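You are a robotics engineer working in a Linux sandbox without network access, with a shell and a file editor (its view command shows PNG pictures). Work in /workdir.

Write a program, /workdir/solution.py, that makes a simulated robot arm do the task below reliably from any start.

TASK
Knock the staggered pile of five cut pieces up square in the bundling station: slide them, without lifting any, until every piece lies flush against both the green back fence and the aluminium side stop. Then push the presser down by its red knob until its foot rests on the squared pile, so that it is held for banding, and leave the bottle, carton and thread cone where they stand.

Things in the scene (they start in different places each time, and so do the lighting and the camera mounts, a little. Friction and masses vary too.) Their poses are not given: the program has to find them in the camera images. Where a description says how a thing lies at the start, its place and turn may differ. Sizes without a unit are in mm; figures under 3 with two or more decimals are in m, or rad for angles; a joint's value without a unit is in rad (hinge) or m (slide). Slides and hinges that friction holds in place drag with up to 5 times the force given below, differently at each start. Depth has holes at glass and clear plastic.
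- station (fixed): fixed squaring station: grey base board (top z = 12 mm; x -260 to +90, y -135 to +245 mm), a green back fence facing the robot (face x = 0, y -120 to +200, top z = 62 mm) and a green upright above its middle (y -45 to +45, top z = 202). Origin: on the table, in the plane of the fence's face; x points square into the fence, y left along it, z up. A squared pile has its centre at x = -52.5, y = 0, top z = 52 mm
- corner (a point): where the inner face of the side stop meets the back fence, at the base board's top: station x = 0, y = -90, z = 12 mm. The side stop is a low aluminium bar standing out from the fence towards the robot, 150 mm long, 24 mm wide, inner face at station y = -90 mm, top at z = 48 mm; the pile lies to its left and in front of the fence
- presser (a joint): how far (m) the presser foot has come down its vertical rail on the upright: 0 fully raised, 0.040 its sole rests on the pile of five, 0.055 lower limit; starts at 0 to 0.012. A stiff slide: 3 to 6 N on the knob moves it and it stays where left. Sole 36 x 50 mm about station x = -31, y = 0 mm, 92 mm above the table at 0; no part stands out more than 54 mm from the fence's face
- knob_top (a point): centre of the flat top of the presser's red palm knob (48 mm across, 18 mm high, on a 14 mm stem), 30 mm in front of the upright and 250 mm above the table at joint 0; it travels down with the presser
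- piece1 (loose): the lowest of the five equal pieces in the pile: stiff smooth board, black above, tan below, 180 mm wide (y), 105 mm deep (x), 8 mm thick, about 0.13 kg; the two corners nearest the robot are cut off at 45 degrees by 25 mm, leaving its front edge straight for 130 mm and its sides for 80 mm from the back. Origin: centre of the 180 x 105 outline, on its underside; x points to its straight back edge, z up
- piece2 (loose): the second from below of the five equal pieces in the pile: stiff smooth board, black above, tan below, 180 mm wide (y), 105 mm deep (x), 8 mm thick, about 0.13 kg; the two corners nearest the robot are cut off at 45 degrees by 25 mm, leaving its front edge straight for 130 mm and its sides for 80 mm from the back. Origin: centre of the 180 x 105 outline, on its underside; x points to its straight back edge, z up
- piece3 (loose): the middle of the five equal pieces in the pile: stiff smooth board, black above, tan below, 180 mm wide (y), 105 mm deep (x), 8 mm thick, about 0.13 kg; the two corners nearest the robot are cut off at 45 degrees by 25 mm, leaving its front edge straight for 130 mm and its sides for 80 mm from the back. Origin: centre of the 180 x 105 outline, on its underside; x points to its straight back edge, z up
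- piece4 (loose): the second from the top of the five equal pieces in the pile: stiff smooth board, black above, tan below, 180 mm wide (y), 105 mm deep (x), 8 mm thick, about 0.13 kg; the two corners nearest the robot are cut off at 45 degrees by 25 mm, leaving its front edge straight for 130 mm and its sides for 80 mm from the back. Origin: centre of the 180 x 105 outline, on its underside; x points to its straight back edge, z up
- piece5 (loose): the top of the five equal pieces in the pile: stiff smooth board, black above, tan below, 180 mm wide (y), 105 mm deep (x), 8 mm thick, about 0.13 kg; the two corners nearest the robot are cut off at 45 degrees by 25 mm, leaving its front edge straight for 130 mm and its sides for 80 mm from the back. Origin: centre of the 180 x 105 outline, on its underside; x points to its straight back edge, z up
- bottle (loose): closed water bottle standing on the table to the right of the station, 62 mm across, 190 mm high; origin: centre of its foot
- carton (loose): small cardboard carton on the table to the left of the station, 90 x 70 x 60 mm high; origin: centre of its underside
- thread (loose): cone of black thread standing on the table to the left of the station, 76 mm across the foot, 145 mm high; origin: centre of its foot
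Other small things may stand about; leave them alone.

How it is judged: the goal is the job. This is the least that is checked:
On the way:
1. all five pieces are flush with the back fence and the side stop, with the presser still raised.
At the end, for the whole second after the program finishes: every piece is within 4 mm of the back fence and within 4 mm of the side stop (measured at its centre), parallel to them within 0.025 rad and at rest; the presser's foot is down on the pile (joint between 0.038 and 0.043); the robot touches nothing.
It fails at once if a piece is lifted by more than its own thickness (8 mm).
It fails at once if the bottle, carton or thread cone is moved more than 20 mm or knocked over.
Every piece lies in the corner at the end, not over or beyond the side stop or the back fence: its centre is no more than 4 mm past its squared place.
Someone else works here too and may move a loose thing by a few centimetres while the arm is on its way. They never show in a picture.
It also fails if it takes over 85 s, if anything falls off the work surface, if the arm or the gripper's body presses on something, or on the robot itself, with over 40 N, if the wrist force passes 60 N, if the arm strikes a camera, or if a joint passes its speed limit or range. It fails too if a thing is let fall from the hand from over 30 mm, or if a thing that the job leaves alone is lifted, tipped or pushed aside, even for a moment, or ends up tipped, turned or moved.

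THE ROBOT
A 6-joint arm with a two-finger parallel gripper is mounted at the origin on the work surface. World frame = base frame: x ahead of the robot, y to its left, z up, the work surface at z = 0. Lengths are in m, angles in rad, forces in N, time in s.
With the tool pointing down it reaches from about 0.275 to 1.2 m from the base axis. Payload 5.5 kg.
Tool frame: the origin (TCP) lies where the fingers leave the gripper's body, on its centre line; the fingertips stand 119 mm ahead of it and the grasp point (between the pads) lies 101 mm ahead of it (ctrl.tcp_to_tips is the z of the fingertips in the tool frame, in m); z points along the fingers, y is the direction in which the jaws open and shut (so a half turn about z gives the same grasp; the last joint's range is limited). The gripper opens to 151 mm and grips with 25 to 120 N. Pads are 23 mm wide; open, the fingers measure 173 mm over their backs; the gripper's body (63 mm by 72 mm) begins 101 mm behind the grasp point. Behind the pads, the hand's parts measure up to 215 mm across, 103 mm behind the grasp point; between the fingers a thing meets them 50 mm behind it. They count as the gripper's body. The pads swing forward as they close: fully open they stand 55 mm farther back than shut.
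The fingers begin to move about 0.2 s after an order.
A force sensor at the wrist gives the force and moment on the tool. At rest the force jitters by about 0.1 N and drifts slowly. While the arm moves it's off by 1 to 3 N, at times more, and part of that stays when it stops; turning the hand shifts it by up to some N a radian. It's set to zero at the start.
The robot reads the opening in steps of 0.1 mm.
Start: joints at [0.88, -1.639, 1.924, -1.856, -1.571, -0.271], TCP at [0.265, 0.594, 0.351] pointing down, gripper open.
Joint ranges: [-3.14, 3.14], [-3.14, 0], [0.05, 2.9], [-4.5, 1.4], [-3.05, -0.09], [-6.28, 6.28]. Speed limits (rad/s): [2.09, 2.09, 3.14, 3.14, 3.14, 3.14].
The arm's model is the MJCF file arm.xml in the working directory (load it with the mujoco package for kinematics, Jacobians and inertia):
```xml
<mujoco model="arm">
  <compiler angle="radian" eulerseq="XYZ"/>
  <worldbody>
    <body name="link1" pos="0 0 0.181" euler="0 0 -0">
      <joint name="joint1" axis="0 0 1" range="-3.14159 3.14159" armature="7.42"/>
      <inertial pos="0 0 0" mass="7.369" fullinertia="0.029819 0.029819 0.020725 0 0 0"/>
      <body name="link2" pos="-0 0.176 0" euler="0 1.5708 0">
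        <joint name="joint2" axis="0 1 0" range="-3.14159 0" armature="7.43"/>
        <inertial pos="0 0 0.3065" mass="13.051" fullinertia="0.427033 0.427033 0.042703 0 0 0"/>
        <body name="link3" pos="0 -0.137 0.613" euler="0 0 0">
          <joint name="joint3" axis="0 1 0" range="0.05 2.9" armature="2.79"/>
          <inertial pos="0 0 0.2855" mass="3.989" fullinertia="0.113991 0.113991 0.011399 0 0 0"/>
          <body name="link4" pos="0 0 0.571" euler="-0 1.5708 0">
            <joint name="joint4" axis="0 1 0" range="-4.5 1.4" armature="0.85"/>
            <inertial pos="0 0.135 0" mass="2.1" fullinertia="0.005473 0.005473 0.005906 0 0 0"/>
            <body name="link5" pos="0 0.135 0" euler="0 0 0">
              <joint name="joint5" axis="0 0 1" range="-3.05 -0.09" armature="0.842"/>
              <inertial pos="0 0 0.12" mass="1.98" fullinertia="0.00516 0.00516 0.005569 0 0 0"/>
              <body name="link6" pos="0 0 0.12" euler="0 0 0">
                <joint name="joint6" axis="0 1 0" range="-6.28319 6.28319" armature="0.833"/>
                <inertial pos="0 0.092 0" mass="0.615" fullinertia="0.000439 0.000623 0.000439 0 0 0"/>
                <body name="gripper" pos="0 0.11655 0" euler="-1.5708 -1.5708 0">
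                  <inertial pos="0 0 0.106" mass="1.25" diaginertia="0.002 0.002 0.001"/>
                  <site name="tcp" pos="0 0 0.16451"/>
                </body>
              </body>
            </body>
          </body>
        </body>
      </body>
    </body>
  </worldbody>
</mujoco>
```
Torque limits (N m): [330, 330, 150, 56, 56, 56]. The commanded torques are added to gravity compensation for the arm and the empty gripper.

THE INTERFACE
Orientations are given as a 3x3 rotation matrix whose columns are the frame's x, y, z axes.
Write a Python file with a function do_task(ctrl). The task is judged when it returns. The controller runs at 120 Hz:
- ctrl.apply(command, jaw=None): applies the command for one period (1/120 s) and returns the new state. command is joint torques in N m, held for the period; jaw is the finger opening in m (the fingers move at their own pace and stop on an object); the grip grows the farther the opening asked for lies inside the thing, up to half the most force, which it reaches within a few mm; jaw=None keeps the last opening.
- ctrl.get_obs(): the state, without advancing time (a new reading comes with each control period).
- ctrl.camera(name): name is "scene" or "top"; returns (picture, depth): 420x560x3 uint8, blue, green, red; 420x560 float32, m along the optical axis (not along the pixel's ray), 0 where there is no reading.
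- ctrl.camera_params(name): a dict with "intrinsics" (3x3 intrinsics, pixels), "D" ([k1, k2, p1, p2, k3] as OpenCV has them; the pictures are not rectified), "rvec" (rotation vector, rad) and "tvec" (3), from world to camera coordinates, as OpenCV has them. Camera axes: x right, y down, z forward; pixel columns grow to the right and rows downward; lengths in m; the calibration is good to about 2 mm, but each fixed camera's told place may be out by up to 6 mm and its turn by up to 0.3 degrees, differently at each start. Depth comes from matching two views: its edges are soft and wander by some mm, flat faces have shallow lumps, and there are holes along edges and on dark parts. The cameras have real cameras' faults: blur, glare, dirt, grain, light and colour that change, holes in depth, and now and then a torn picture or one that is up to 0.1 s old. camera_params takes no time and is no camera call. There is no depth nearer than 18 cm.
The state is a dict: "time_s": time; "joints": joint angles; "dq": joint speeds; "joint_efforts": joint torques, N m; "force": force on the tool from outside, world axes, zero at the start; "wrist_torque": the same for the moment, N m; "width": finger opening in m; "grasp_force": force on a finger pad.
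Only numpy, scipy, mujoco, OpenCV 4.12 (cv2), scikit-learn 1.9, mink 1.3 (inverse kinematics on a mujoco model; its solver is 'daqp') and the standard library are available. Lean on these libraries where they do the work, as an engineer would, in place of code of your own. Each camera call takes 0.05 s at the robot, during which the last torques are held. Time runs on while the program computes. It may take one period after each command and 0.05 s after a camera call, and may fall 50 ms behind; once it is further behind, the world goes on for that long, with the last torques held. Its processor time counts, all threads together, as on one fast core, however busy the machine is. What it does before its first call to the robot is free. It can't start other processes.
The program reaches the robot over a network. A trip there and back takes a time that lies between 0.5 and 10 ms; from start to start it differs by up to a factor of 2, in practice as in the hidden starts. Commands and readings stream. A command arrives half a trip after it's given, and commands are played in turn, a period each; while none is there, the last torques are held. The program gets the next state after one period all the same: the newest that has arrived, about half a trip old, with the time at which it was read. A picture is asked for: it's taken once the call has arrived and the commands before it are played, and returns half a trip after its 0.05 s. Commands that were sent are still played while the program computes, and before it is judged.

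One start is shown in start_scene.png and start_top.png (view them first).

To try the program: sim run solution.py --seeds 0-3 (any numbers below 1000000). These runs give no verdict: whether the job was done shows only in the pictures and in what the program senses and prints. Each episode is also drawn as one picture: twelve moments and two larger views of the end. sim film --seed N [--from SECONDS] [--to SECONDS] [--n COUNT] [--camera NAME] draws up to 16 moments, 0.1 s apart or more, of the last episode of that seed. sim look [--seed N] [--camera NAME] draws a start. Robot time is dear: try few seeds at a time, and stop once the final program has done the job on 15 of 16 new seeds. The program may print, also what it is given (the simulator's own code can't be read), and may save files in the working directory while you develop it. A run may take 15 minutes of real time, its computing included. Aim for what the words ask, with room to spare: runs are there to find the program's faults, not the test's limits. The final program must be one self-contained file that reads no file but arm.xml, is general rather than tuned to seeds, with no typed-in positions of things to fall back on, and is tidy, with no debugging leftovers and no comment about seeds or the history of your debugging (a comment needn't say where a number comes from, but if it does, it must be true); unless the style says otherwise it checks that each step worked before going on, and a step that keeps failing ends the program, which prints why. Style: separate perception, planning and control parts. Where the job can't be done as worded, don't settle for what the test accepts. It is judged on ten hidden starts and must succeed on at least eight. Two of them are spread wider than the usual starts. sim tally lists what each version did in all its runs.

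View /workdir/start_scene.png

View /workdir/start_top.png

```bash
cd /workdir; ls -la; cat arm.xml; sim --help; sim run --help; nproc
```

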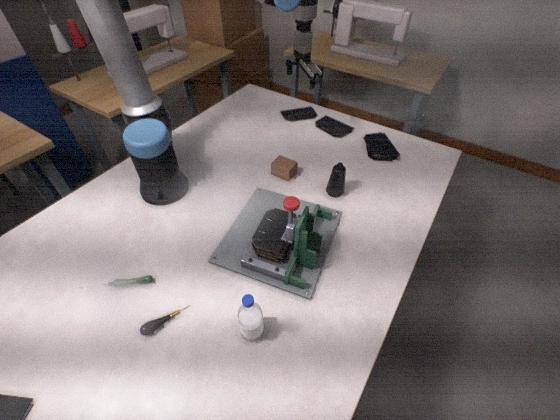

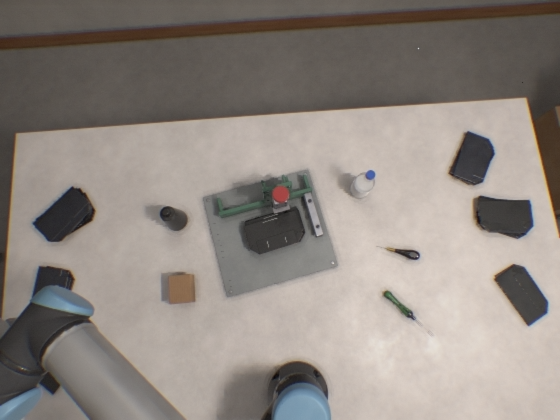

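```text
total 684
drwxr-xr-x  3 agent agent   4096 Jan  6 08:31 .
drwxr-xr-x 23 root  root    4096 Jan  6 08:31 ..
-rw-r--r--  1 agent agent   1917 Jan  1  1970 arm.xml
drwxr-xr-x  2 agent agent   4096 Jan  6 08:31 pics
-rw-r--r--  1 agent agent 425715 Jan  1  1970 start_scene.png
-rw-r--r--  1 agent agent 254235 Jan  1  1970 start_top.png
<mujoco model="arm">
  <compiler angle="radian" eulerseq="XYZ"/>
  <worldbody>
    <body name="link1" pos="0 0 0.181" euler="0 0 -0">
      <joint name="joint1" axis="0 0 1" range="-3.14159 3.14159" armature="7.42"/>
      <inertial pos="0 0 0" mass="7.369" fullinertia="0.029819 0.029819 0.020725 0 0 0"/>
      <body name="link2" pos="-0 0.176 0" euler="0 1.5708 0">
        <joint name="joint2" axis="0 1 0" range="-3.14159 0" armature="7.43"/>
        <inertial pos="0 0 0.3065" mass="13.051" fullinertia="0.427033 0.427033 0.042703 0 0 0"/>
        <body name="link3" pos="0 -0.137 0.613" euler="0 0 0">
          <joint name="joint3" axis="0 1 0" range="0.05 2.9" armature="2.79"/>
          <inertial pos="0 0 0.2855" mass="3.989" fullinertia="0.113991 0.113991 0.011399 0 0 0"/>
          <body name="link4" pos="0 0 0.571" euler="-0 1.5708 0">
            <joint name="joint4" axis="0 1 0" range="-4.5 1.4" armature="0.85"/>
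            <inertial pos="0 0.135 0" mass="2.1" fullinertia="0.005473 0.005473 0.005906 0 0 0"/>
            <body name="link5" pos="0 0.135 0" euler="0 0 0">
              <joint name="joint5" axis="0 0 1" range="-3.05 -0.09" armature="0.842"/>
              <inertial pos="0 0 0.12" mass="1.98" fullinertia="0.00516 0.00516 0.005569 0 0 0"/>
              <body name="link6" pos="0 0 0.12" euler="0 0 0">
                <joint name="joint6" axis="0 1 0" range="-6.28319 6.28319" armature="0.833"/>
                <inertial pos="0 0.092 0" mass="0.615" fullinertia="0.000439 0.000623 0.000439 0 0 0"/>
                <body name="gripper" pos="0 0.11655 0" euler="-1.5708 -1.5708 0">
                  <inertial pos="0 0 0.106" mass="1.25" diaginertia="0.002 0.002 0.001"/>
                  <site name="tcp" pos="0 0 0.16451"/>
                </body>
              </body>
            </body>
          </body>
        </body>
      </body>
    </body>
  </worldbody>
</mujoco>usage: sim [-h] {run,look,film,tally} ...

positional arguments:
  {run,look,film,tally}

options:
  -h, --help            show this help message and exit
usage: sim run [-h] [--seeds SEEDS] [--film] program

positional arguments:
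  program

options:
  -h, --help     show this help message and exit
  --seeds SEEDS
  --film
4
```

```bash
cd /workdir; mkdir -p data; cat > grab.py <<'E'
import numpy as np, pickle, os, time
def do_task(ctrl):
    o=ctrl.get_obs(); print(o, ctrl.tcp_to_tips, [a for a in dir(ctrl) if not a.startswith('_')])
    d={}
    for n in ('scene','top'):
        d[n]=dict(p=ctrl.camera_params(n),f=[ctrl.camera(n) for i in range(5)])
    print(d['top']['p'],d['scene']['p'],ctrl.get_obs())
    k=len(os.listdir('/workdir/data'))
    pickle.dump(d,open(f'/workdir/data/g{time.time():.3f}.pk','wb'))
E
sim run grab.py --seeds 0-3; ls data pics; sim look --help; sim film --help
```

```text
seed 0: ran (1.82 s)
  peaks (forces smoothed over 0.04 s; joint_speed as a share of its limit): {'wrist_N': 0.51, 'joint_speed': 0.0}
  printed:
    {'time_s': 0.0, 'joints': array([ 0.87997656, -1.63834468,  1.92519998, -1.85598258, -1.57079989,
           -0.27106082]), 'dq': array([ 8.86229213e-04, -5.12623596e-04, -1.78318360e-03, -7.40193527e-04,
           -1.46910839e-03, -5.89833601e-05]), 'joint_efforts': array([ 5.52340986e-02, -4.03193577e+01, -4.71596645e+01, -4.59321606e+00,
           -1.35712592e-02,  2.73057185e-02]), 'force': array([0., 0., 0.]), 'wrist_torque': array([-5.34848325e-05, -7.52548680e-04,  4.55224523e-04]), 'grasp_force': 0.0, 'width': 0.150855} 0.1187 ['Unreachable', 'apply', 'camera', 'camera_params', 'get_obs', 'tcp_to_tips']
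    {'intrinsics': array([[378.23625,   0.     , 281.32   ],
           [  0.     , 377.85125, 210.3925 ],
           [  0.     ,   0.     ,   1.     ]]), 'D': array([-5.334e-02,  6.130e-02,  9.000e-05,  2.300e-04, -2.032e-02]), 'rvec': array([ 2.08490888, -2.13985504,  0.21985714]), 'tvec': array([0.02592072, 0.57040053, 1.18619741])} {'intrinsics': array([[305.08333333,   0.        , 279.79166667],
           [  0.        , 305.08333333, 209.79166667],
           [  0.        ,   0.        ,   1.        ]]), 'D': array([0., 0., 0., 0., 0.]), 'rvec': array([ 2.32060515,  0.66356436, -0.25808255]), 'tvec': array([-0.46989512, -0.08850717,  1.24344201])} {'time_s': 0.525, 'joints': array([ 0.87998878, -1.63829245,  1.92511884, -1.85600413, -1.57073175,
           -0.27098772]), 'dq': array([-0.00015064, -0.00016711, -0.00010103, -0.00074747,  0.00145943,
            0.00060644]), 'joint_efforts': array([-1.73875198e-02, -4.05627110e+01, -4.71794324e+01, -4.46741155e+00,
            4.97977156e-02,  7.70052918e-02]), 'force': array([-0.03288008, -0.04937723, -0.1728069 ]), 'wrist_torque': array([ 0.00292993, -0.00145147, -0.01023242]), 'grasp_force': 0.0, 'width': 0.150855}
seed 1: ran (1.82 s)
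  peaks (forces smoothed over 0.04 s; joint_speed as a share of its limit): {'wrist_N': 0.49, 'joint_speed': 0.0}
  printed:
    {'time_s': 0.0, 'joints': array([ 0.88000499, -1.63831863,  1.92516035, -1.85601087, -1.57079186,
           -0.27098565]), 'dq': array([-3.30839681e-04,  3.45325093e-04, -1.52360379e-03, -8.09537405e-05,
            1.91761444e-03,  1.47667809e-03]), 'joint_efforts': array([  0.07004788, -40.40893661, -47.12585428,  -4.58307115,
             0.0619165 ,   0.06359544]), 'force': array([0., 0., 0.]), 'wrist_torque': array([0.00872247, 0.00581464, 0.00328672]), 'grasp_force': 0.0, 'width': 0.150855} 0.1187 ['Unreachable', 'apply', 'camera', 'camera_params', 'get_obs', 'tcp_to_tips']
    {'intrinsics': array([[378.23625,   0.     , 281.32   ],
           [  0.     , 377.85125, 210.3925 ],
           [  0.     ,   0.     ,   1.     ]]), 'D': array([-5.334e-02,  6.130e-02,  9.000e-05,  2.300e-04, -2.032e-02]), 'rvec': array([ 2.06248896, -2.15009602,  0.22197891]), 'tvec': array([0.04812908, 0.56430944, 1.20725561])} {'intrinsics': array([[305.08333333,   0.        , 279.79166667],
           [  0.        , 305.08333333, 209.79166667],
           [  0.        ,   0.        ,   1.        ]]), 'D': array([0., 0., 0., 0., 0.]), 'rvec': array([ 2.28002031,  0.63729685, -0.25789555]), 'tvec': array([-0.47708399, -0.07095408,  1.22940435])} {'time_s': 0.5167, 'joints': array([ 0.88003562, -1.63830257,  1.92515759, -1.85605375, -1.57074406,
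           -0.27100445]), 'dq': array([-0.00023575, -0.00044583, -0.00015607, -0.00151537,  0.00071844,
            0.0003733 ]), 'joint_efforts': array([-7.61353213e-02, -4.04954429e+01, -4.71291597e+01, -4.61252967e+00,
            8.44915707e-02,  2.20385816e-02]), 'force': array([-0.19895045,  0.1216577 , -0.04788546]), 'wrist_torque': array([-0.00403875, -0.01003218,  0.00756305]), 'grasp_force': 0.0, 'width': 0.150855}
seed 2: ran (1.82 s)
  peaks (forces smoothed over 0.04 s; joint_speed as a share of its limit): {'wrist_N': 0.51, 'joint_speed': 0.0}
  printed:
    {'time_s': 0.0, 'joints': array([ 0.88004324, -1.63831766,  1.92517862, -1.85598523, -1.57082278,
           -0.27096284]), 'dq': array([-0.00055032, -0.00075352,  0.00109851,  0.0006273 ,  0.00106482,
           -0.00135311]), 'joint_efforts': array([ 5.54795044e-02, -4.04691525e+01, -4.71623341e+01, -4.59457789e+00,
           -7.37270170e-03, -4.92270020e-02]), 'force': array([0., 0., 0.]), 'wrist_torque': array([-0.0001339 ,  0.00126718,  0.00095558]), 'grasp_force': 0.0, 'width': 0.150855} 0.1187 ['Unreachable', 'apply', 'camera', 'camera_params', 'get_obs', 'tcp_to_tips']
    {'intrinsics': array([[378.23625,   0.     , 281.32   ],
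           [  0.     , 377.85125, 210.3925 ],
           [  0.     ,   0.     ,   1.     ]]), 'D': array([-5.334e-02,  6.130e-02,  9.000e-05,  2.300e-04, -2.032e-02]), 'rvec': array([ 1.99846935, -2.22828243,  0.23853566]), 'tvec': array([0.07165616, 0.56861832, 1.21474654])} {'intrinsics': array([[305.08333333,   0.        , 279.79166667],
           [  0.        , 305.08333333, 209.79166667],
           [  0.        ,   0.        ,   1.        ]]), 'D': array([0., 0., 0., 0., 0.]), 'rvec': array([ 2.32742429,  0.66277398, -0.28190374]), 'tvec': array([-0.4690041 , -0.10114276,  1.24269103])} {'time_s': 0.525, 'joints': array([ 0.88003006, -1.6383157 ,  1.9251034 , -1.85606431, -1.57076732,
           -0.27102025]), 'dq': array([ 0.00036935, -0.00101646, -0.00081955, -0.00086448,  0.00029956,
            0.0006193 ]), 'joint_efforts': array([ 7.24804756e-03, -4.05054937e+01, -4.71346611e+01, -4.48210492e+00,
            2.17384880e-02, -1.18467134e-01]), 'force': array([-0.09053922, -0.12972616,  0.01216132]), 'wrist_torque': array([-0.00508281,  0.00229696, -0.00670364]), 'grasp_force': 0.0, 'width': 0.150855}
seed 3: ran (1.82 s)
  peaks (forces smoothed over 0.04 s; joint_speed as a share of its limit): {'wrist_N': 0.49, 'joint_speed': 0.0}
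  printed:
    {'time_s': 0.0, 'joints': array([ 0.88001567, -1.63832277,  1.92515024, -1.85598846, -1.57075361,
           -0.27100062]), 'dq': array([-0.00084016,  0.00091443,  0.00017192,  0.00097764, -0.00034929,
           -0.0009398 ]), 'joint_efforts': array([-1.69568132e-03, -4.05703212e+01, -4.71777240e+01, -4.51793812e+00,
            2.48631768e-02, -9.81566778e-03]), 'force': array([0., 0., 0.]), 'wrist_torque': array([-0.00686671,  0.00107552,  0.00523467]), 'grasp_force': 0.0, 'width': 0.150855} 0.1187 ['Unreachable', 'apply', 'camera', 'camera_params', 'get_obs', 'tcp_to_tips']
    {'intrinsics': array([[378.23625,   0.     , 281.32   ],
           [  0.     , 377.85125, 210.3925 ],
           [  0.     ,   0.     ,   1.     ]]), 'D': array([-5.334e-02,  6.130e-02,  9.000e-05,  2.300e-04, -2.032e-02]), 'rvec': array([ 2.14718496, -2.09939497,  0.18297958]), 'tvec': array([0.02625967, 0.55111457, 1.22638416])} {'intrinsics': array([[305.08333333,   0.        , 279.79166667],
           [  0.        , 305.08333333, 209.79166667],
           [  0.        ,   0.        ,   1.        ]]), 'D': array([0., 0., 0., 0., 0.]), 'rvec': array([ 2.31585527,  0.67021428, -0.26788011]), 'tvec': array([-0.46964115, -0.10691006,  1.25038481])} {'time_s': 0.5167, 'joints': array([ 0.88000303, -1.6383107 ,  1.92510515, -1.85599589, -1.57075541,
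           -0.27102373]), 'dq': array([-0.00024674,  0.00012689, -0.00081045,  0.0013697 ,  0.00078018,
           -0.00051854]), 'joint_efforts': array([  0.06774219, -40.56953661, -47.16301719,  -4.53983011,
             0.0993911 ,   0.04821209]), 'force': array([-0.12652221, -0.03504039, -0.19722484]), 'wrist_torque': array([ 0.00335857, -0.00063892, -0.00481894]), 'grasp_force': 0.0, 'width': 0.150855}
4 run
data:
g1799224382.640.pk
g1799224382.864.pk
g1799224382.961.pk
g1799224383.248.pk

pics:
usage: sim look [-h] [--seed SEED] [--camera CAMERA]

options:
  -h, --help       show this help message and exit
  --seed SEED
  --camera CAMERA
usage: sim film [-h] [--seed SEED] [--from START] [--to STOP] [--n N]
                [--camera CAMERA]

options:
  -h, --help       show this help message and exit
  --seed SEED
  --from START
  --to STOP
  --n N
  --camera CAMERA
```

```bash
cd /workdir; cat > viz.py <<'E'
import numpy as np,cv2,pickle,glob
def cloud(dep,p):
    v,u=np.mgrid[:dep.shape[0],:dep.shape[1]]
    n=cv2.undistortPoints(np.stack([u,v],-1).reshape(-1,1,2).astype(np.float32),p['intrinsics'],p['D']).reshape(-1,2)
    c=np.c_[n,np.ones(len(n))]*dep.reshape(-1,1)
    R=cv2.Rodrigues(p['rvec'])[0]
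    return ((c-p['tvec'])@R).reshape(*dep.shape,3)
rows=[]
for f in sorted(glob.glob('data/g*.pk')):
    d=pickle.load(open(f,'rb'));r=[]
    for n,(x,y) in (('top',(190,140)),('scene',(190,160))):
        im=np.median([a for a,b in d[n]['f']],0).astype(np.uint8)
        D=np.array([b for a,b in d[n]['f']]);D[D==0]=np.nan
        dep=np.nan_to_num(np.nanmedian(D,0))
        P=cloud(dep,d[n]['p'])
        R=cv2.Rodrigues(d[n]['p']['rvec'])[0];print(n,-R.T@d[n]['p']['tvec'],np.nanmedian(np.nanstd(D,0)))
        z=cv2.applyColorMap(np.clip((P[...,2]+.01)/.1*255,0,255).astype(np.uint8),cv2.COLORMAP_TURBO);z[dep==0]=0
        for a in (im,z): r.append(cv2.resize(a[y:y+160,x:x+160],None,fx=3,fy=3,interpolation=cv2.INTER_CUBIC if a is im else cv2.INTER_NEAREST))
    rows.append(np.hstack(r))
cv2.imwrite('v.png',np.vstack(rows))
E
python3 viz.py 2>&1 | grep -v -i warn; find /workdir -name '*.png'
```

View /workdir/v.png

```text
  dep=np.nan_to_num(np.nanmedian(D,0))
  var = nanvar(a, axis=axis, dtype=dtype, out=out, ddof=ddof,
top [0.32193831 0.02567762 1.30542381] 0.003814328
scene [ 0.89644408 -0.53144517  0.84226409] 0.0025609927
top [0.3078571  0.0416764  1.30673549] 0.0038906601
scene [ 0.89662161 -0.51461741  0.84006804] 0.0025158473
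top [0.31498522 0.01494802 1.27814468] 0.0037534134
scene [ 0.87791193 -0.52216135  0.85521994] 0.0025602302
top [0.29659033 0.02520189 1.29985642] 0.003720884
scene [ 0.88111381 -0.54583159  0.81840393] 0.0024763108
/workdir/start_scene.png
/workdir/v.png
/workdir/start_top.png
```

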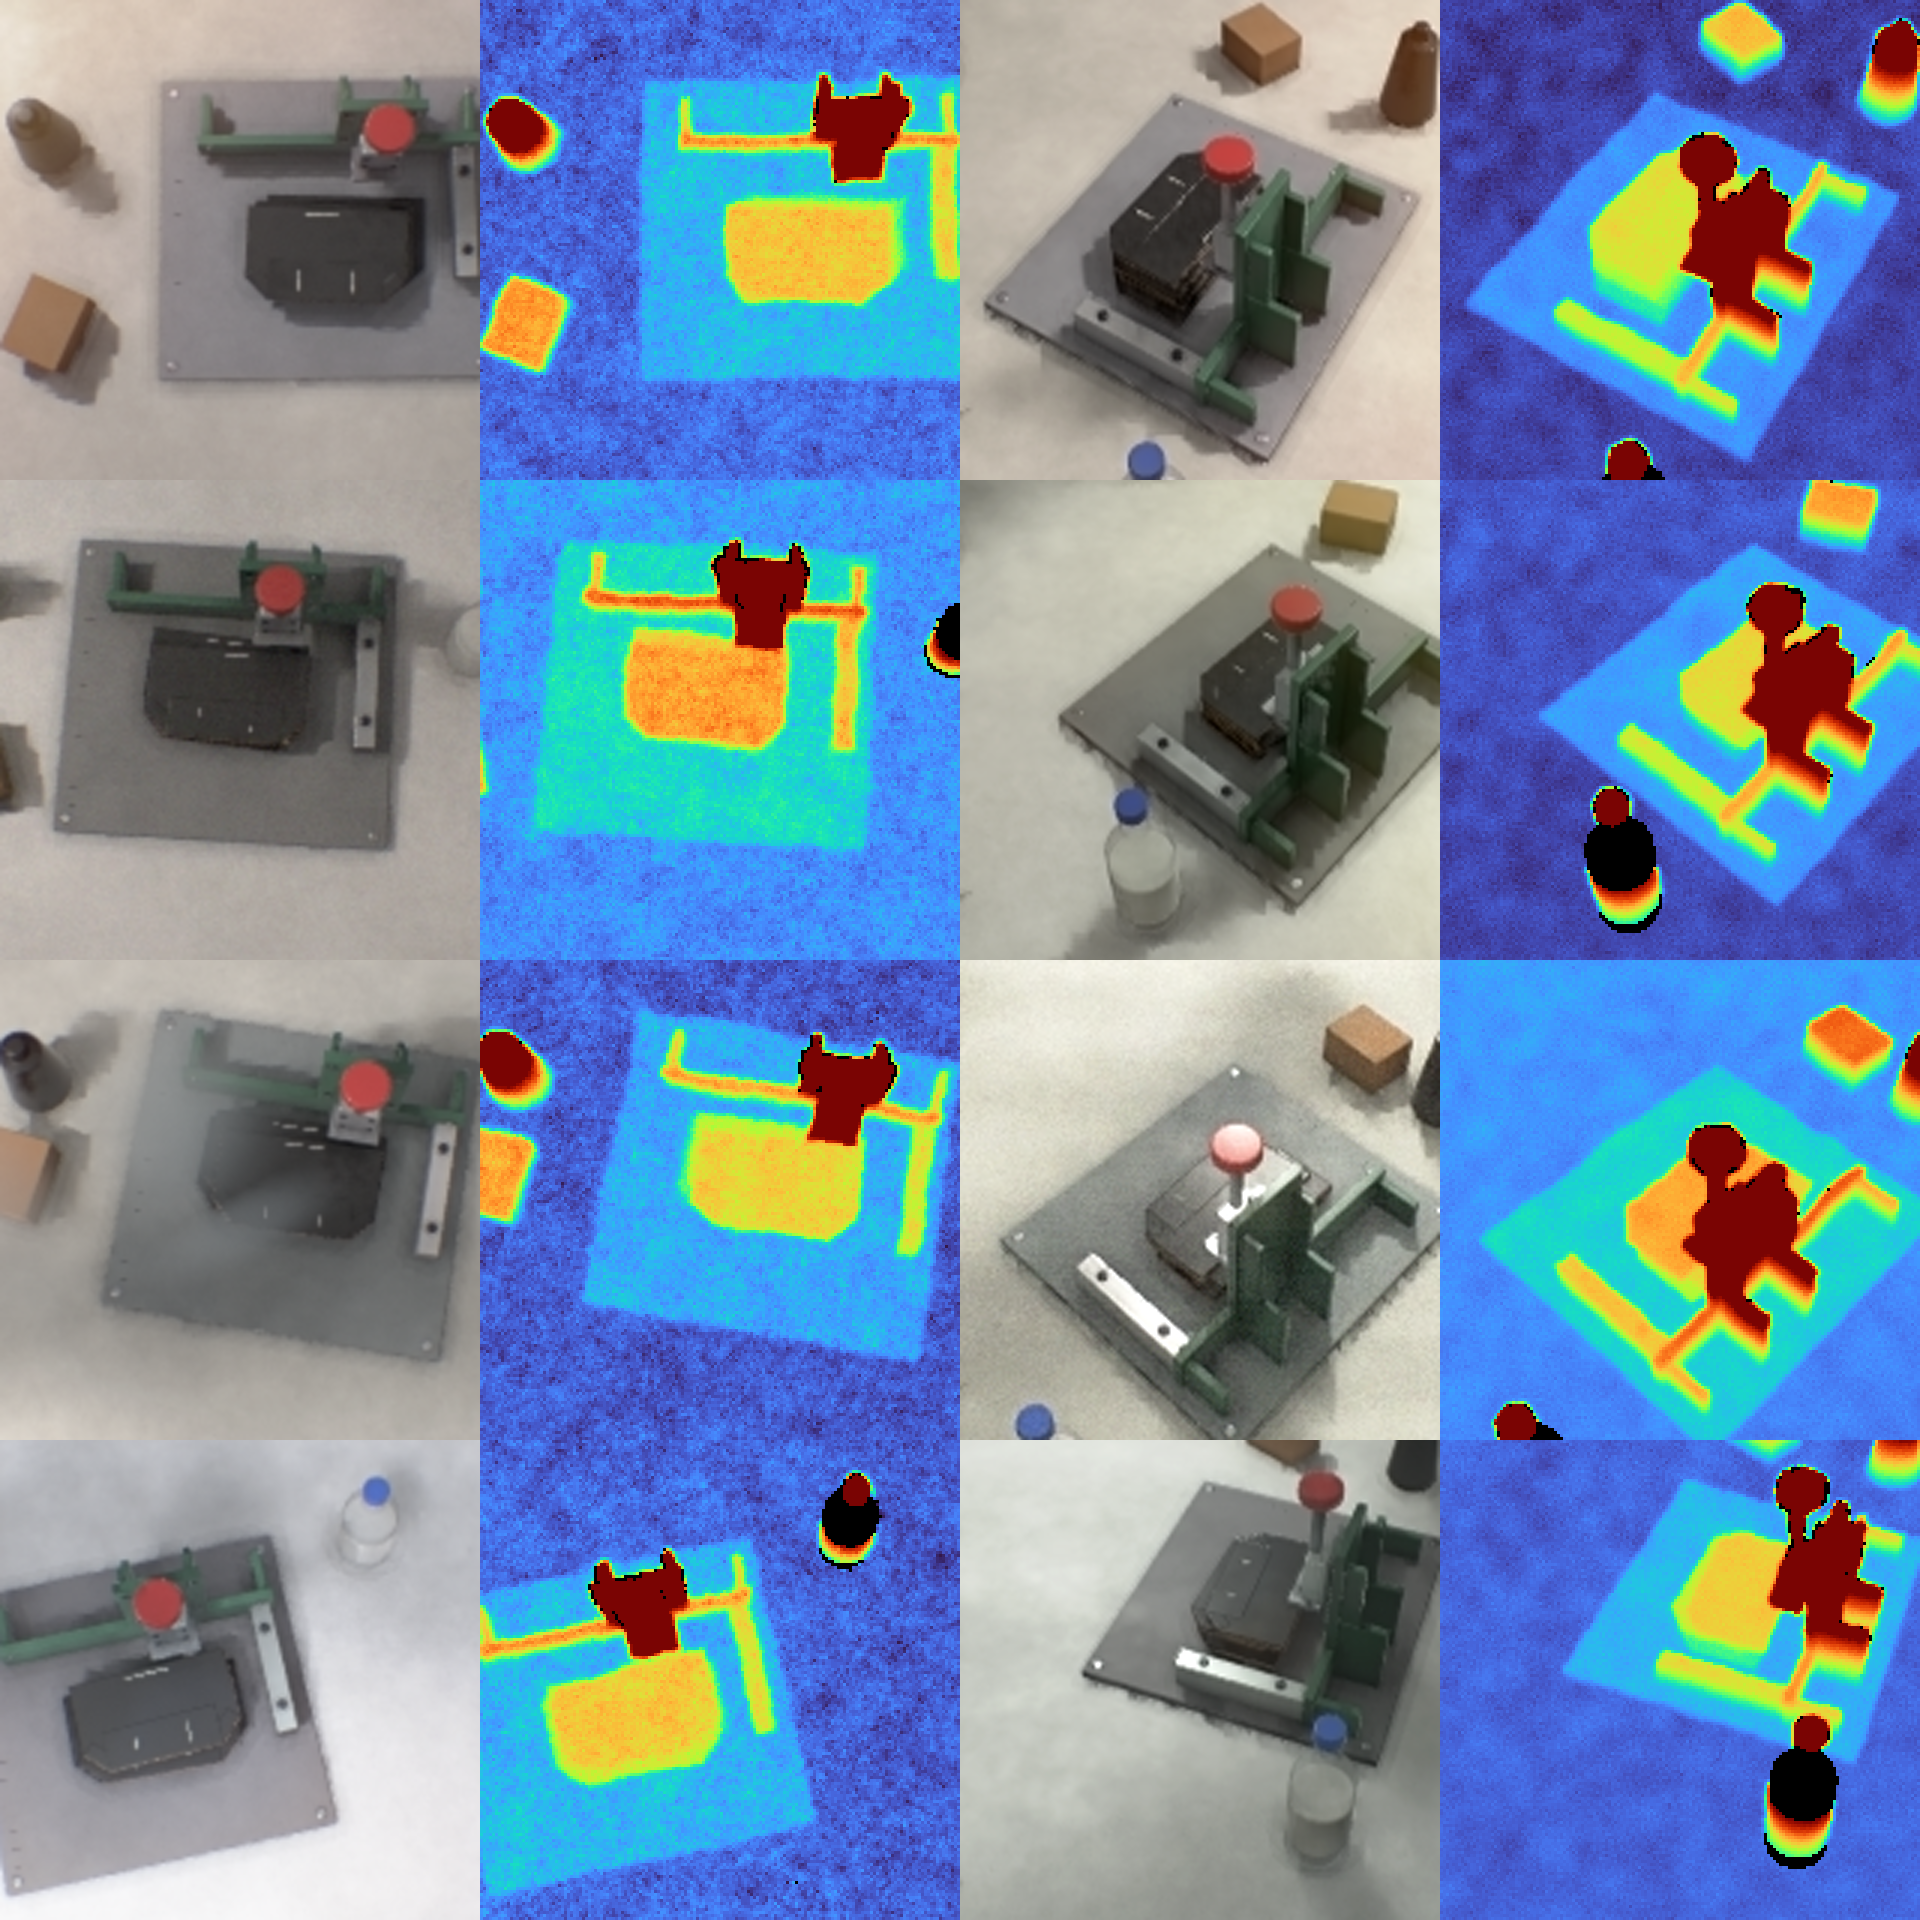

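```bash
cd /workdir; cat > t1.py <<'E'
import numpy as np, mujoco, mink, pickle, cv2
from scipy.spatial.transform import Rotation as Ro, Slerp
DT=1/120
m=mujoco.MjModel.from_xml_path('arm.xml'); d=mujoco.MjData(m)
cfg=mink.Configuration(m); task=mink.FrameTask('tcp','site',1.,1.)
def fk(q):
    d.qpos[:]=q; mujoco.mj_forward(m,d); return d.site_xpos[0].copy(), d.site_xmat[0].reshape(3,3).copy()
def down(a): return np.array([[np.cos(a),np.sin(a),0],[np.sin(a),-np.cos(a),0],[0,0,-1.]])
def do_task(c):
    S=dict(o=c.get_obs(),I=np.zeros(6),v=np.zeros(6)); S['q']=S['o']['joints'].copy(); cfg.update(S['q']); log=[]
    S['p'],S['R']=fk(S['q']); print(S['p'],S['R'])
    M=np.zeros((6,6))
    def step(p,R,jaw=None):
        task.set_target(mink.SE3.from_rotation_and_translation(mink.SO3.from_matrix(R),p))
        for i in range(2): cfg.integrate_inplace(mink.solve_ik(cfg,[task],DT,'daqp',1e-9,limits=[]),DT)
        q=cfg.q; v=(q-S['q'])/DT; a=(v-S['v'])/DT; S.update(q=q,v=v,p=p,R=R)
        o=S['o']; d.qvel[:]=o['dq']; pp,RR=fk(o['joints']); mujoco.mj_fullM(m,M,d.qM) if hasattr(d,'qM') else mujoco.mj_fullM(m,d,M)
        e=q-v*DT-o['joints']; S['I']+=e*DT
        tau=M@(a+500*e+38*(v-o['dq'])+2500*S['I'])+d.qfrc_bias*0
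        S['o']=c.apply(tau,jaw); log.append(np.r_[o['time_s'],p,pp,Ro.from_matrix(RR@R.T).as_rotvec(),o['force'],tau,v,o['width']])
    def move(p,R,T,jaw=None):
        p0=S['p'];sl=Slerp([0,1],Ro.from_matrix([S['R'],R]));n=int(T/DT)
        for i in range(1,n+1):
            s=i/n;s=s**3*(10-15*s+6*s*s);step(p0+(p-p0)*s,sl(s).as_matrix(),jaw)
        for i in range(50): step(np.array(p),R)
    ims=[]
    def snap(): ims.append((fk(S['o']['joints']),S['o']['width'],[c.camera('scene') for i in range(3)],c.camera_params('scene')))
    move(np.array([.5,.3,.5]),down(0.6),2,0.)
    move(np.array([.76,-.3,.70]),down(2.1),3); snap()
    move(np.array([.76,-.3,.70]),down(2.1),1,0.06); snap()
    move(np.array([.76,-.3,.70]),down(2.1-1.57),1.5,0.); snap()
    move(np.array([.71,-.3,.70]),down(2.1-1.57),4); 
    pickle.dump((ims,np.array(log)),open('/workdir/t1.pk','wb'))
E
python3 -c "
import mujoco;print(mujoco.__version__, mujoco.mj_fullM.__doc__)
from t1 import *
print(fk([0.88, -1.639, 1.924, -1.856, -1.571, -0.271]))"
```

```text
3.10.0 mj_fullM(m: mujoco._structs.MjModel, d: mujoco._structs.MjData, dst: typing.Annotated[numpy.typing.NDArray[numpy.float64], "[m, n]", "flags.writeable", "flags.c_contiguous"]) -> None

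Convert sparse inertia matrix into full (i.e. dense) matrix.

(array([0.26495022, 0.59350064, 0.3509956 ]), array([[ 4.07571118e-01,  9.13173424e-01,  2.85422969e-04],
       [ 9.13173459e-01, -4.07571140e-01,  2.00489825e-05],
       [ 1.34638363e-04,  2.52469293e-04, -9.99999959e-01]]))
```

```bash
cd /workdir; sed -i 's/mujoco.mj_fullM(m,M,d.qM) if hasattr(d,.qM.) else //' t1.py; sim run t1.py --seeds 0 --film; cat > a1.py <<'E'
import pickle,numpy as np,cv2,matplotlib; matplotlib.use('Agg'); import matplotlib.pyplot as plt
ims,L=pickle.load(open('t1.pk','rb'))
cv2.imwrite('v.png',np.hstack([cv2.resize(np.median([a for a,b in i[2]],0).astype(np.uint8)[0:300,160:400],None,fx=2.7,fy=2.7,interpolation=cv2.INTER_CUBIC) for i in ims]))
f,a=plt.subplots(5,figsize=(14,12));t=L[:,0]
a[0].plot(t,1e3*(L[:,4:7]-L[:,1:4]));a[0].set_ylim(-3,3);a[1].plot(t,L[:,7:10]);a[2].plot(t,L[:,10:13]);a[3].plot(t,L[:,13:19]);a[4].plot(t,L[:,25]);plt.savefig('p.png')
E
python3 a1.py
```

```text
seed 0: ran (15.36 s)
  peaks (forces smoothed over 0.04 s; joint_speed as a share of its limit): {'wrist_N': 1.26, 'joint_speed': 0.62}
  printed:
    [0.26465029 0.59320307 0.34978213] [[ 4.07536115e-01  9.13188473e-01 -1.06205018e-03]
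     [ 9.13187660e-01 -4.07537260e-01 -1.29580668e-03]
     [-1.61614074e-03 -4.41763101e-04 -9.99998596e-01]]
seed 0 drawn, picture: /workdir/pics/film_5_0.png
1 run
Traceback (most recent call last):
  File "/workdir/a1.py", line 1, in <module>
    import pickle,numpy as np,cv2,matplotlib; matplotlib.use('Agg'); import matplotlib.pyplot as plt
    ^^^^^^^^^^^^^^^^^^^^^^^^^^^^^^^^^^^^^^^^
ModuleNotFoundError: No module named 'matplotlib'
```

```bash
cd /workdir; cat > plot.py <<'E'
import numpy as np,cv2
def plot(t,Ys,fn='p.png',W=1600,H=260):
    out=[]
    for name,Y,lim in Ys:
        Y=np.array(Y).reshape(len(t),-1);lo,hi=lim or (Y.min(),Y.max());im=np.full((H,W,3),255,np.uint8)
        X=lambda x:(x-t[0])/(t[-1]-t[0])*(W-1)
        for s in range(int(t[0])+1,int(t[-1])+1):
            cv2.line(im,(int(X(s)),0),(int(X(s)),H),(230,230,230));cv2.putText(im,str(s),(int(X(s)),H-3),0,.35,(0,0,0))
        for v in np.linspace(lo,hi,7):
            y=int((hi-v)/(hi-lo)*(H-1));cv2.line(im,(0,y),(W,y),(220,220,220));cv2.putText(im,'%.3g'%v,(0,max(y,10)),0,.4,(0,0,0))
        for k in range(Y.shape[1]):
            cv2.polylines(im,[np.c_[X(t),np.clip((hi-Y[:,k])/(hi-lo),0,1)*(H-1)].astype(np.int32)],False,[(0,0,255),(0,160,0),(255,0,0),(0,180,180),(180,0,180),(0,0,0)][k],1)
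        cv2.putText(im,name,(60,15),0,.5,(0,0,0));im[-1]=0;out.append(im)
    cv2.imwrite(fn,np.vstack(out))
E
cat > a1.py <<'E'
import pickle,numpy as np,cv2
from plot import plot
ims,L=pickle.load(open('t1.pk','rb'))
cv2.imwrite('v.png',np.hstack([cv2.resize(np.median([a for a,b in i[2]],0).astype(np.uint8)[0:300,160:400],None,fx=2.7,fy=2.7,interpolation=cv2.INTER_CUBIC) for i in ims]))
plot(L[:,0],[('e',1e3*(L[:,4:7]-L[:,1:4]),(-3,3)),('rot',L[:,7:10],None),('F',L[:,10:13],None),('tau',L[:,13:19],None),('w',L[:,25],None)])
E
python3 a1.py
```

View /workdir/v.png

View /workdir/p.png

View /workdir/pics/film_5_0.png

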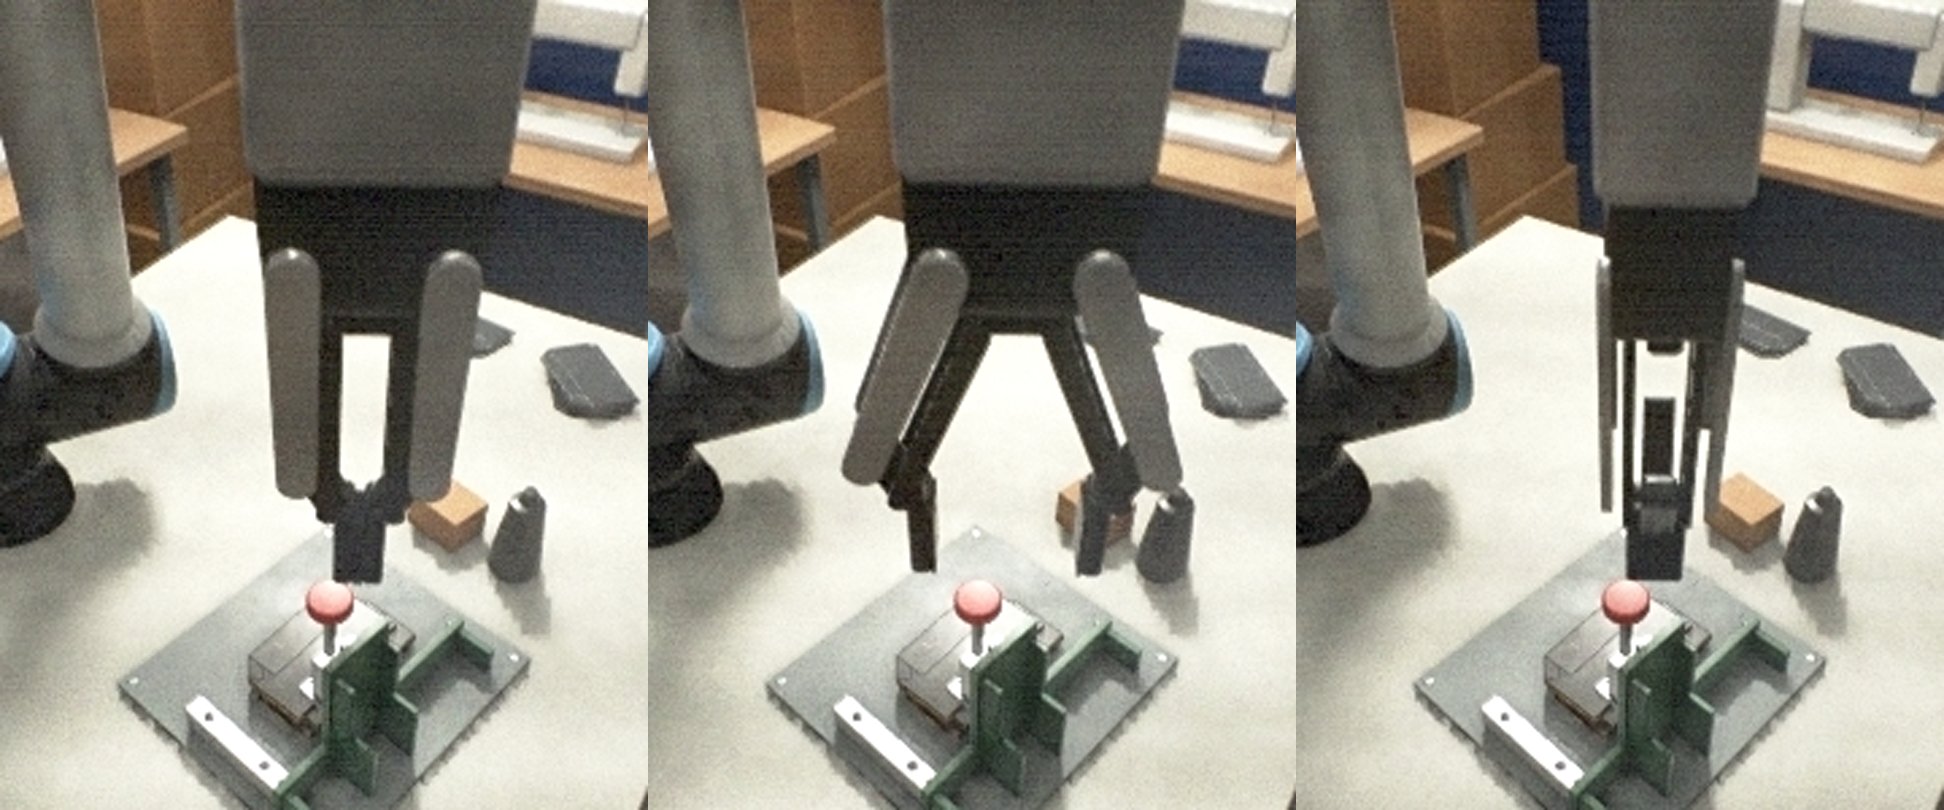

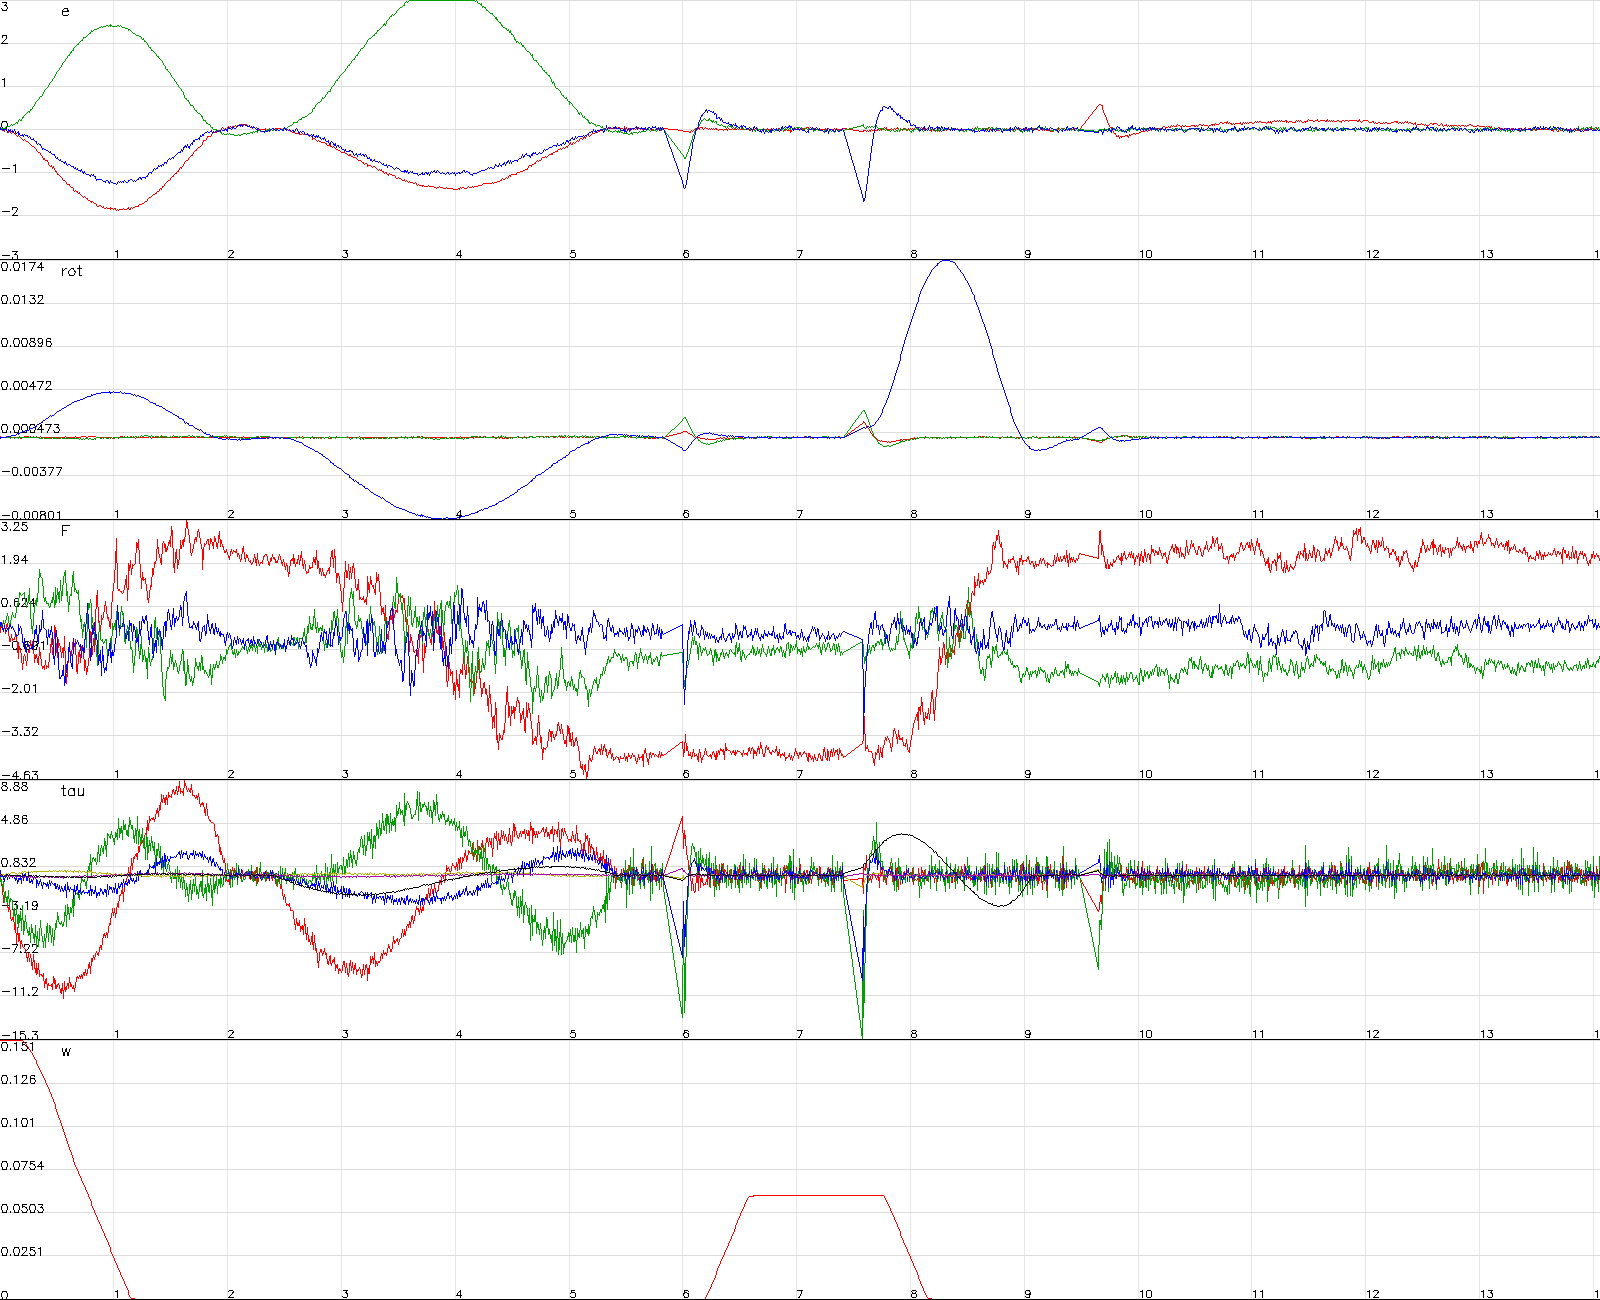

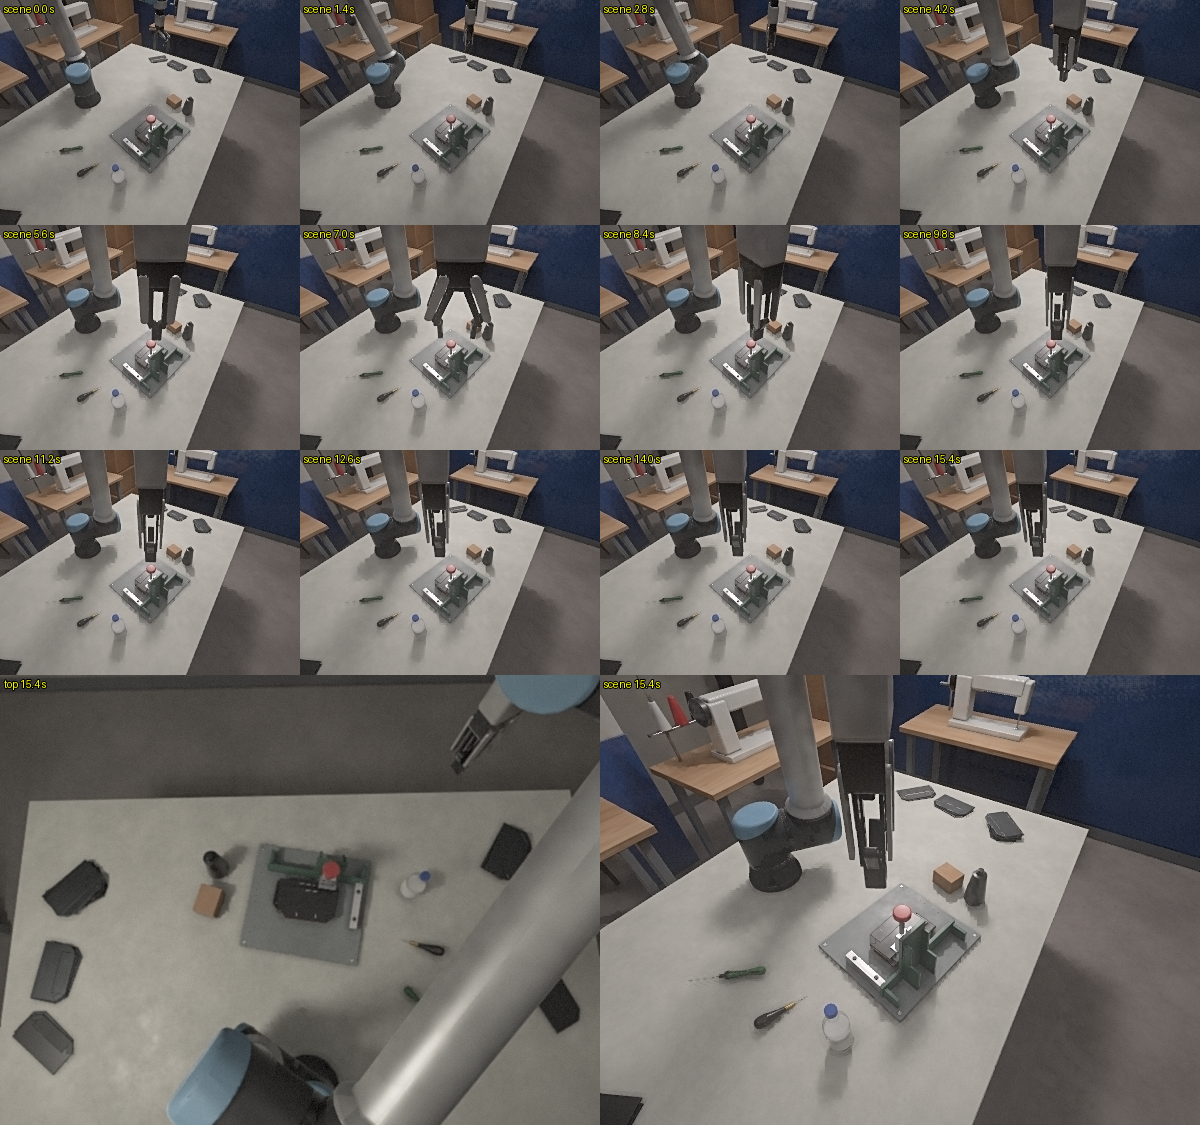

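```bash
cd /workdir; cat > a2.py <<'E'
import pickle,numpy as np,cv2
ims,L=pickle.load(open('t1.pk','rb'))
out=[]
for k,ax,off in ((0,1,.0115),(0,1,.02),(1,1,.0115),(2,0,.011),(2,0,.025)):
    (p,R),w,fr,P=ims[k]
    im=np.median([a for a,b in fr],0).astype(np.uint8); im=(255*(im/255.)**.6).astype(np.uint8)
    Rc=cv2.Rodrigues(P['rvec'])[0];C=R.T@(-Rc.T@P['tvec']-p);print(C)
    z,u=np.mgrid[0:.135:.0002,-.04:.04:.0002] if k!=1 else np.mgrid[0:.135:.0002,0:.08:.0002]
    X=np.zeros(z.shape+(3,));X[...,2]=z;X[...,ax]=u;X[...,1-ax]=off*np.sign(C[1-ax])
    uv=cv2.projectPoints((X.reshape(-1,3)@R.T+p),P['rvec'],P['tvec'],P['intrinsics'],P['D'])[0].reshape(*z.shape,2).astype(np.float32)
    o=cv2.remap(im,uv,None,cv2.INTER_CUBIC)
    for i in range(0,135,10): cv2.line(o,(0,i*5),(400,i*5),(0,200,0));cv2.putText(o,str(i),(0,i*5),0,.4,(0,0,255))
    for i in range(0,400,50): cv2.line(o,(i,0),(i,10),(0,0,255))
    out.append(o)
cv2.imwrite('v.png',np.hstack(out))
E
python3 a2.py
```

View /workdir/v.png

```text
[-0.25129881 -0.01037333 -0.15517134]
[-0.25129881 -0.01037333 -0.15517134]
[-0.25127618 -0.01039238 -0.15524717]
[-0.01055084  0.25128998 -0.15523929]
[-0.01055084  0.25128998 -0.15523929]
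```

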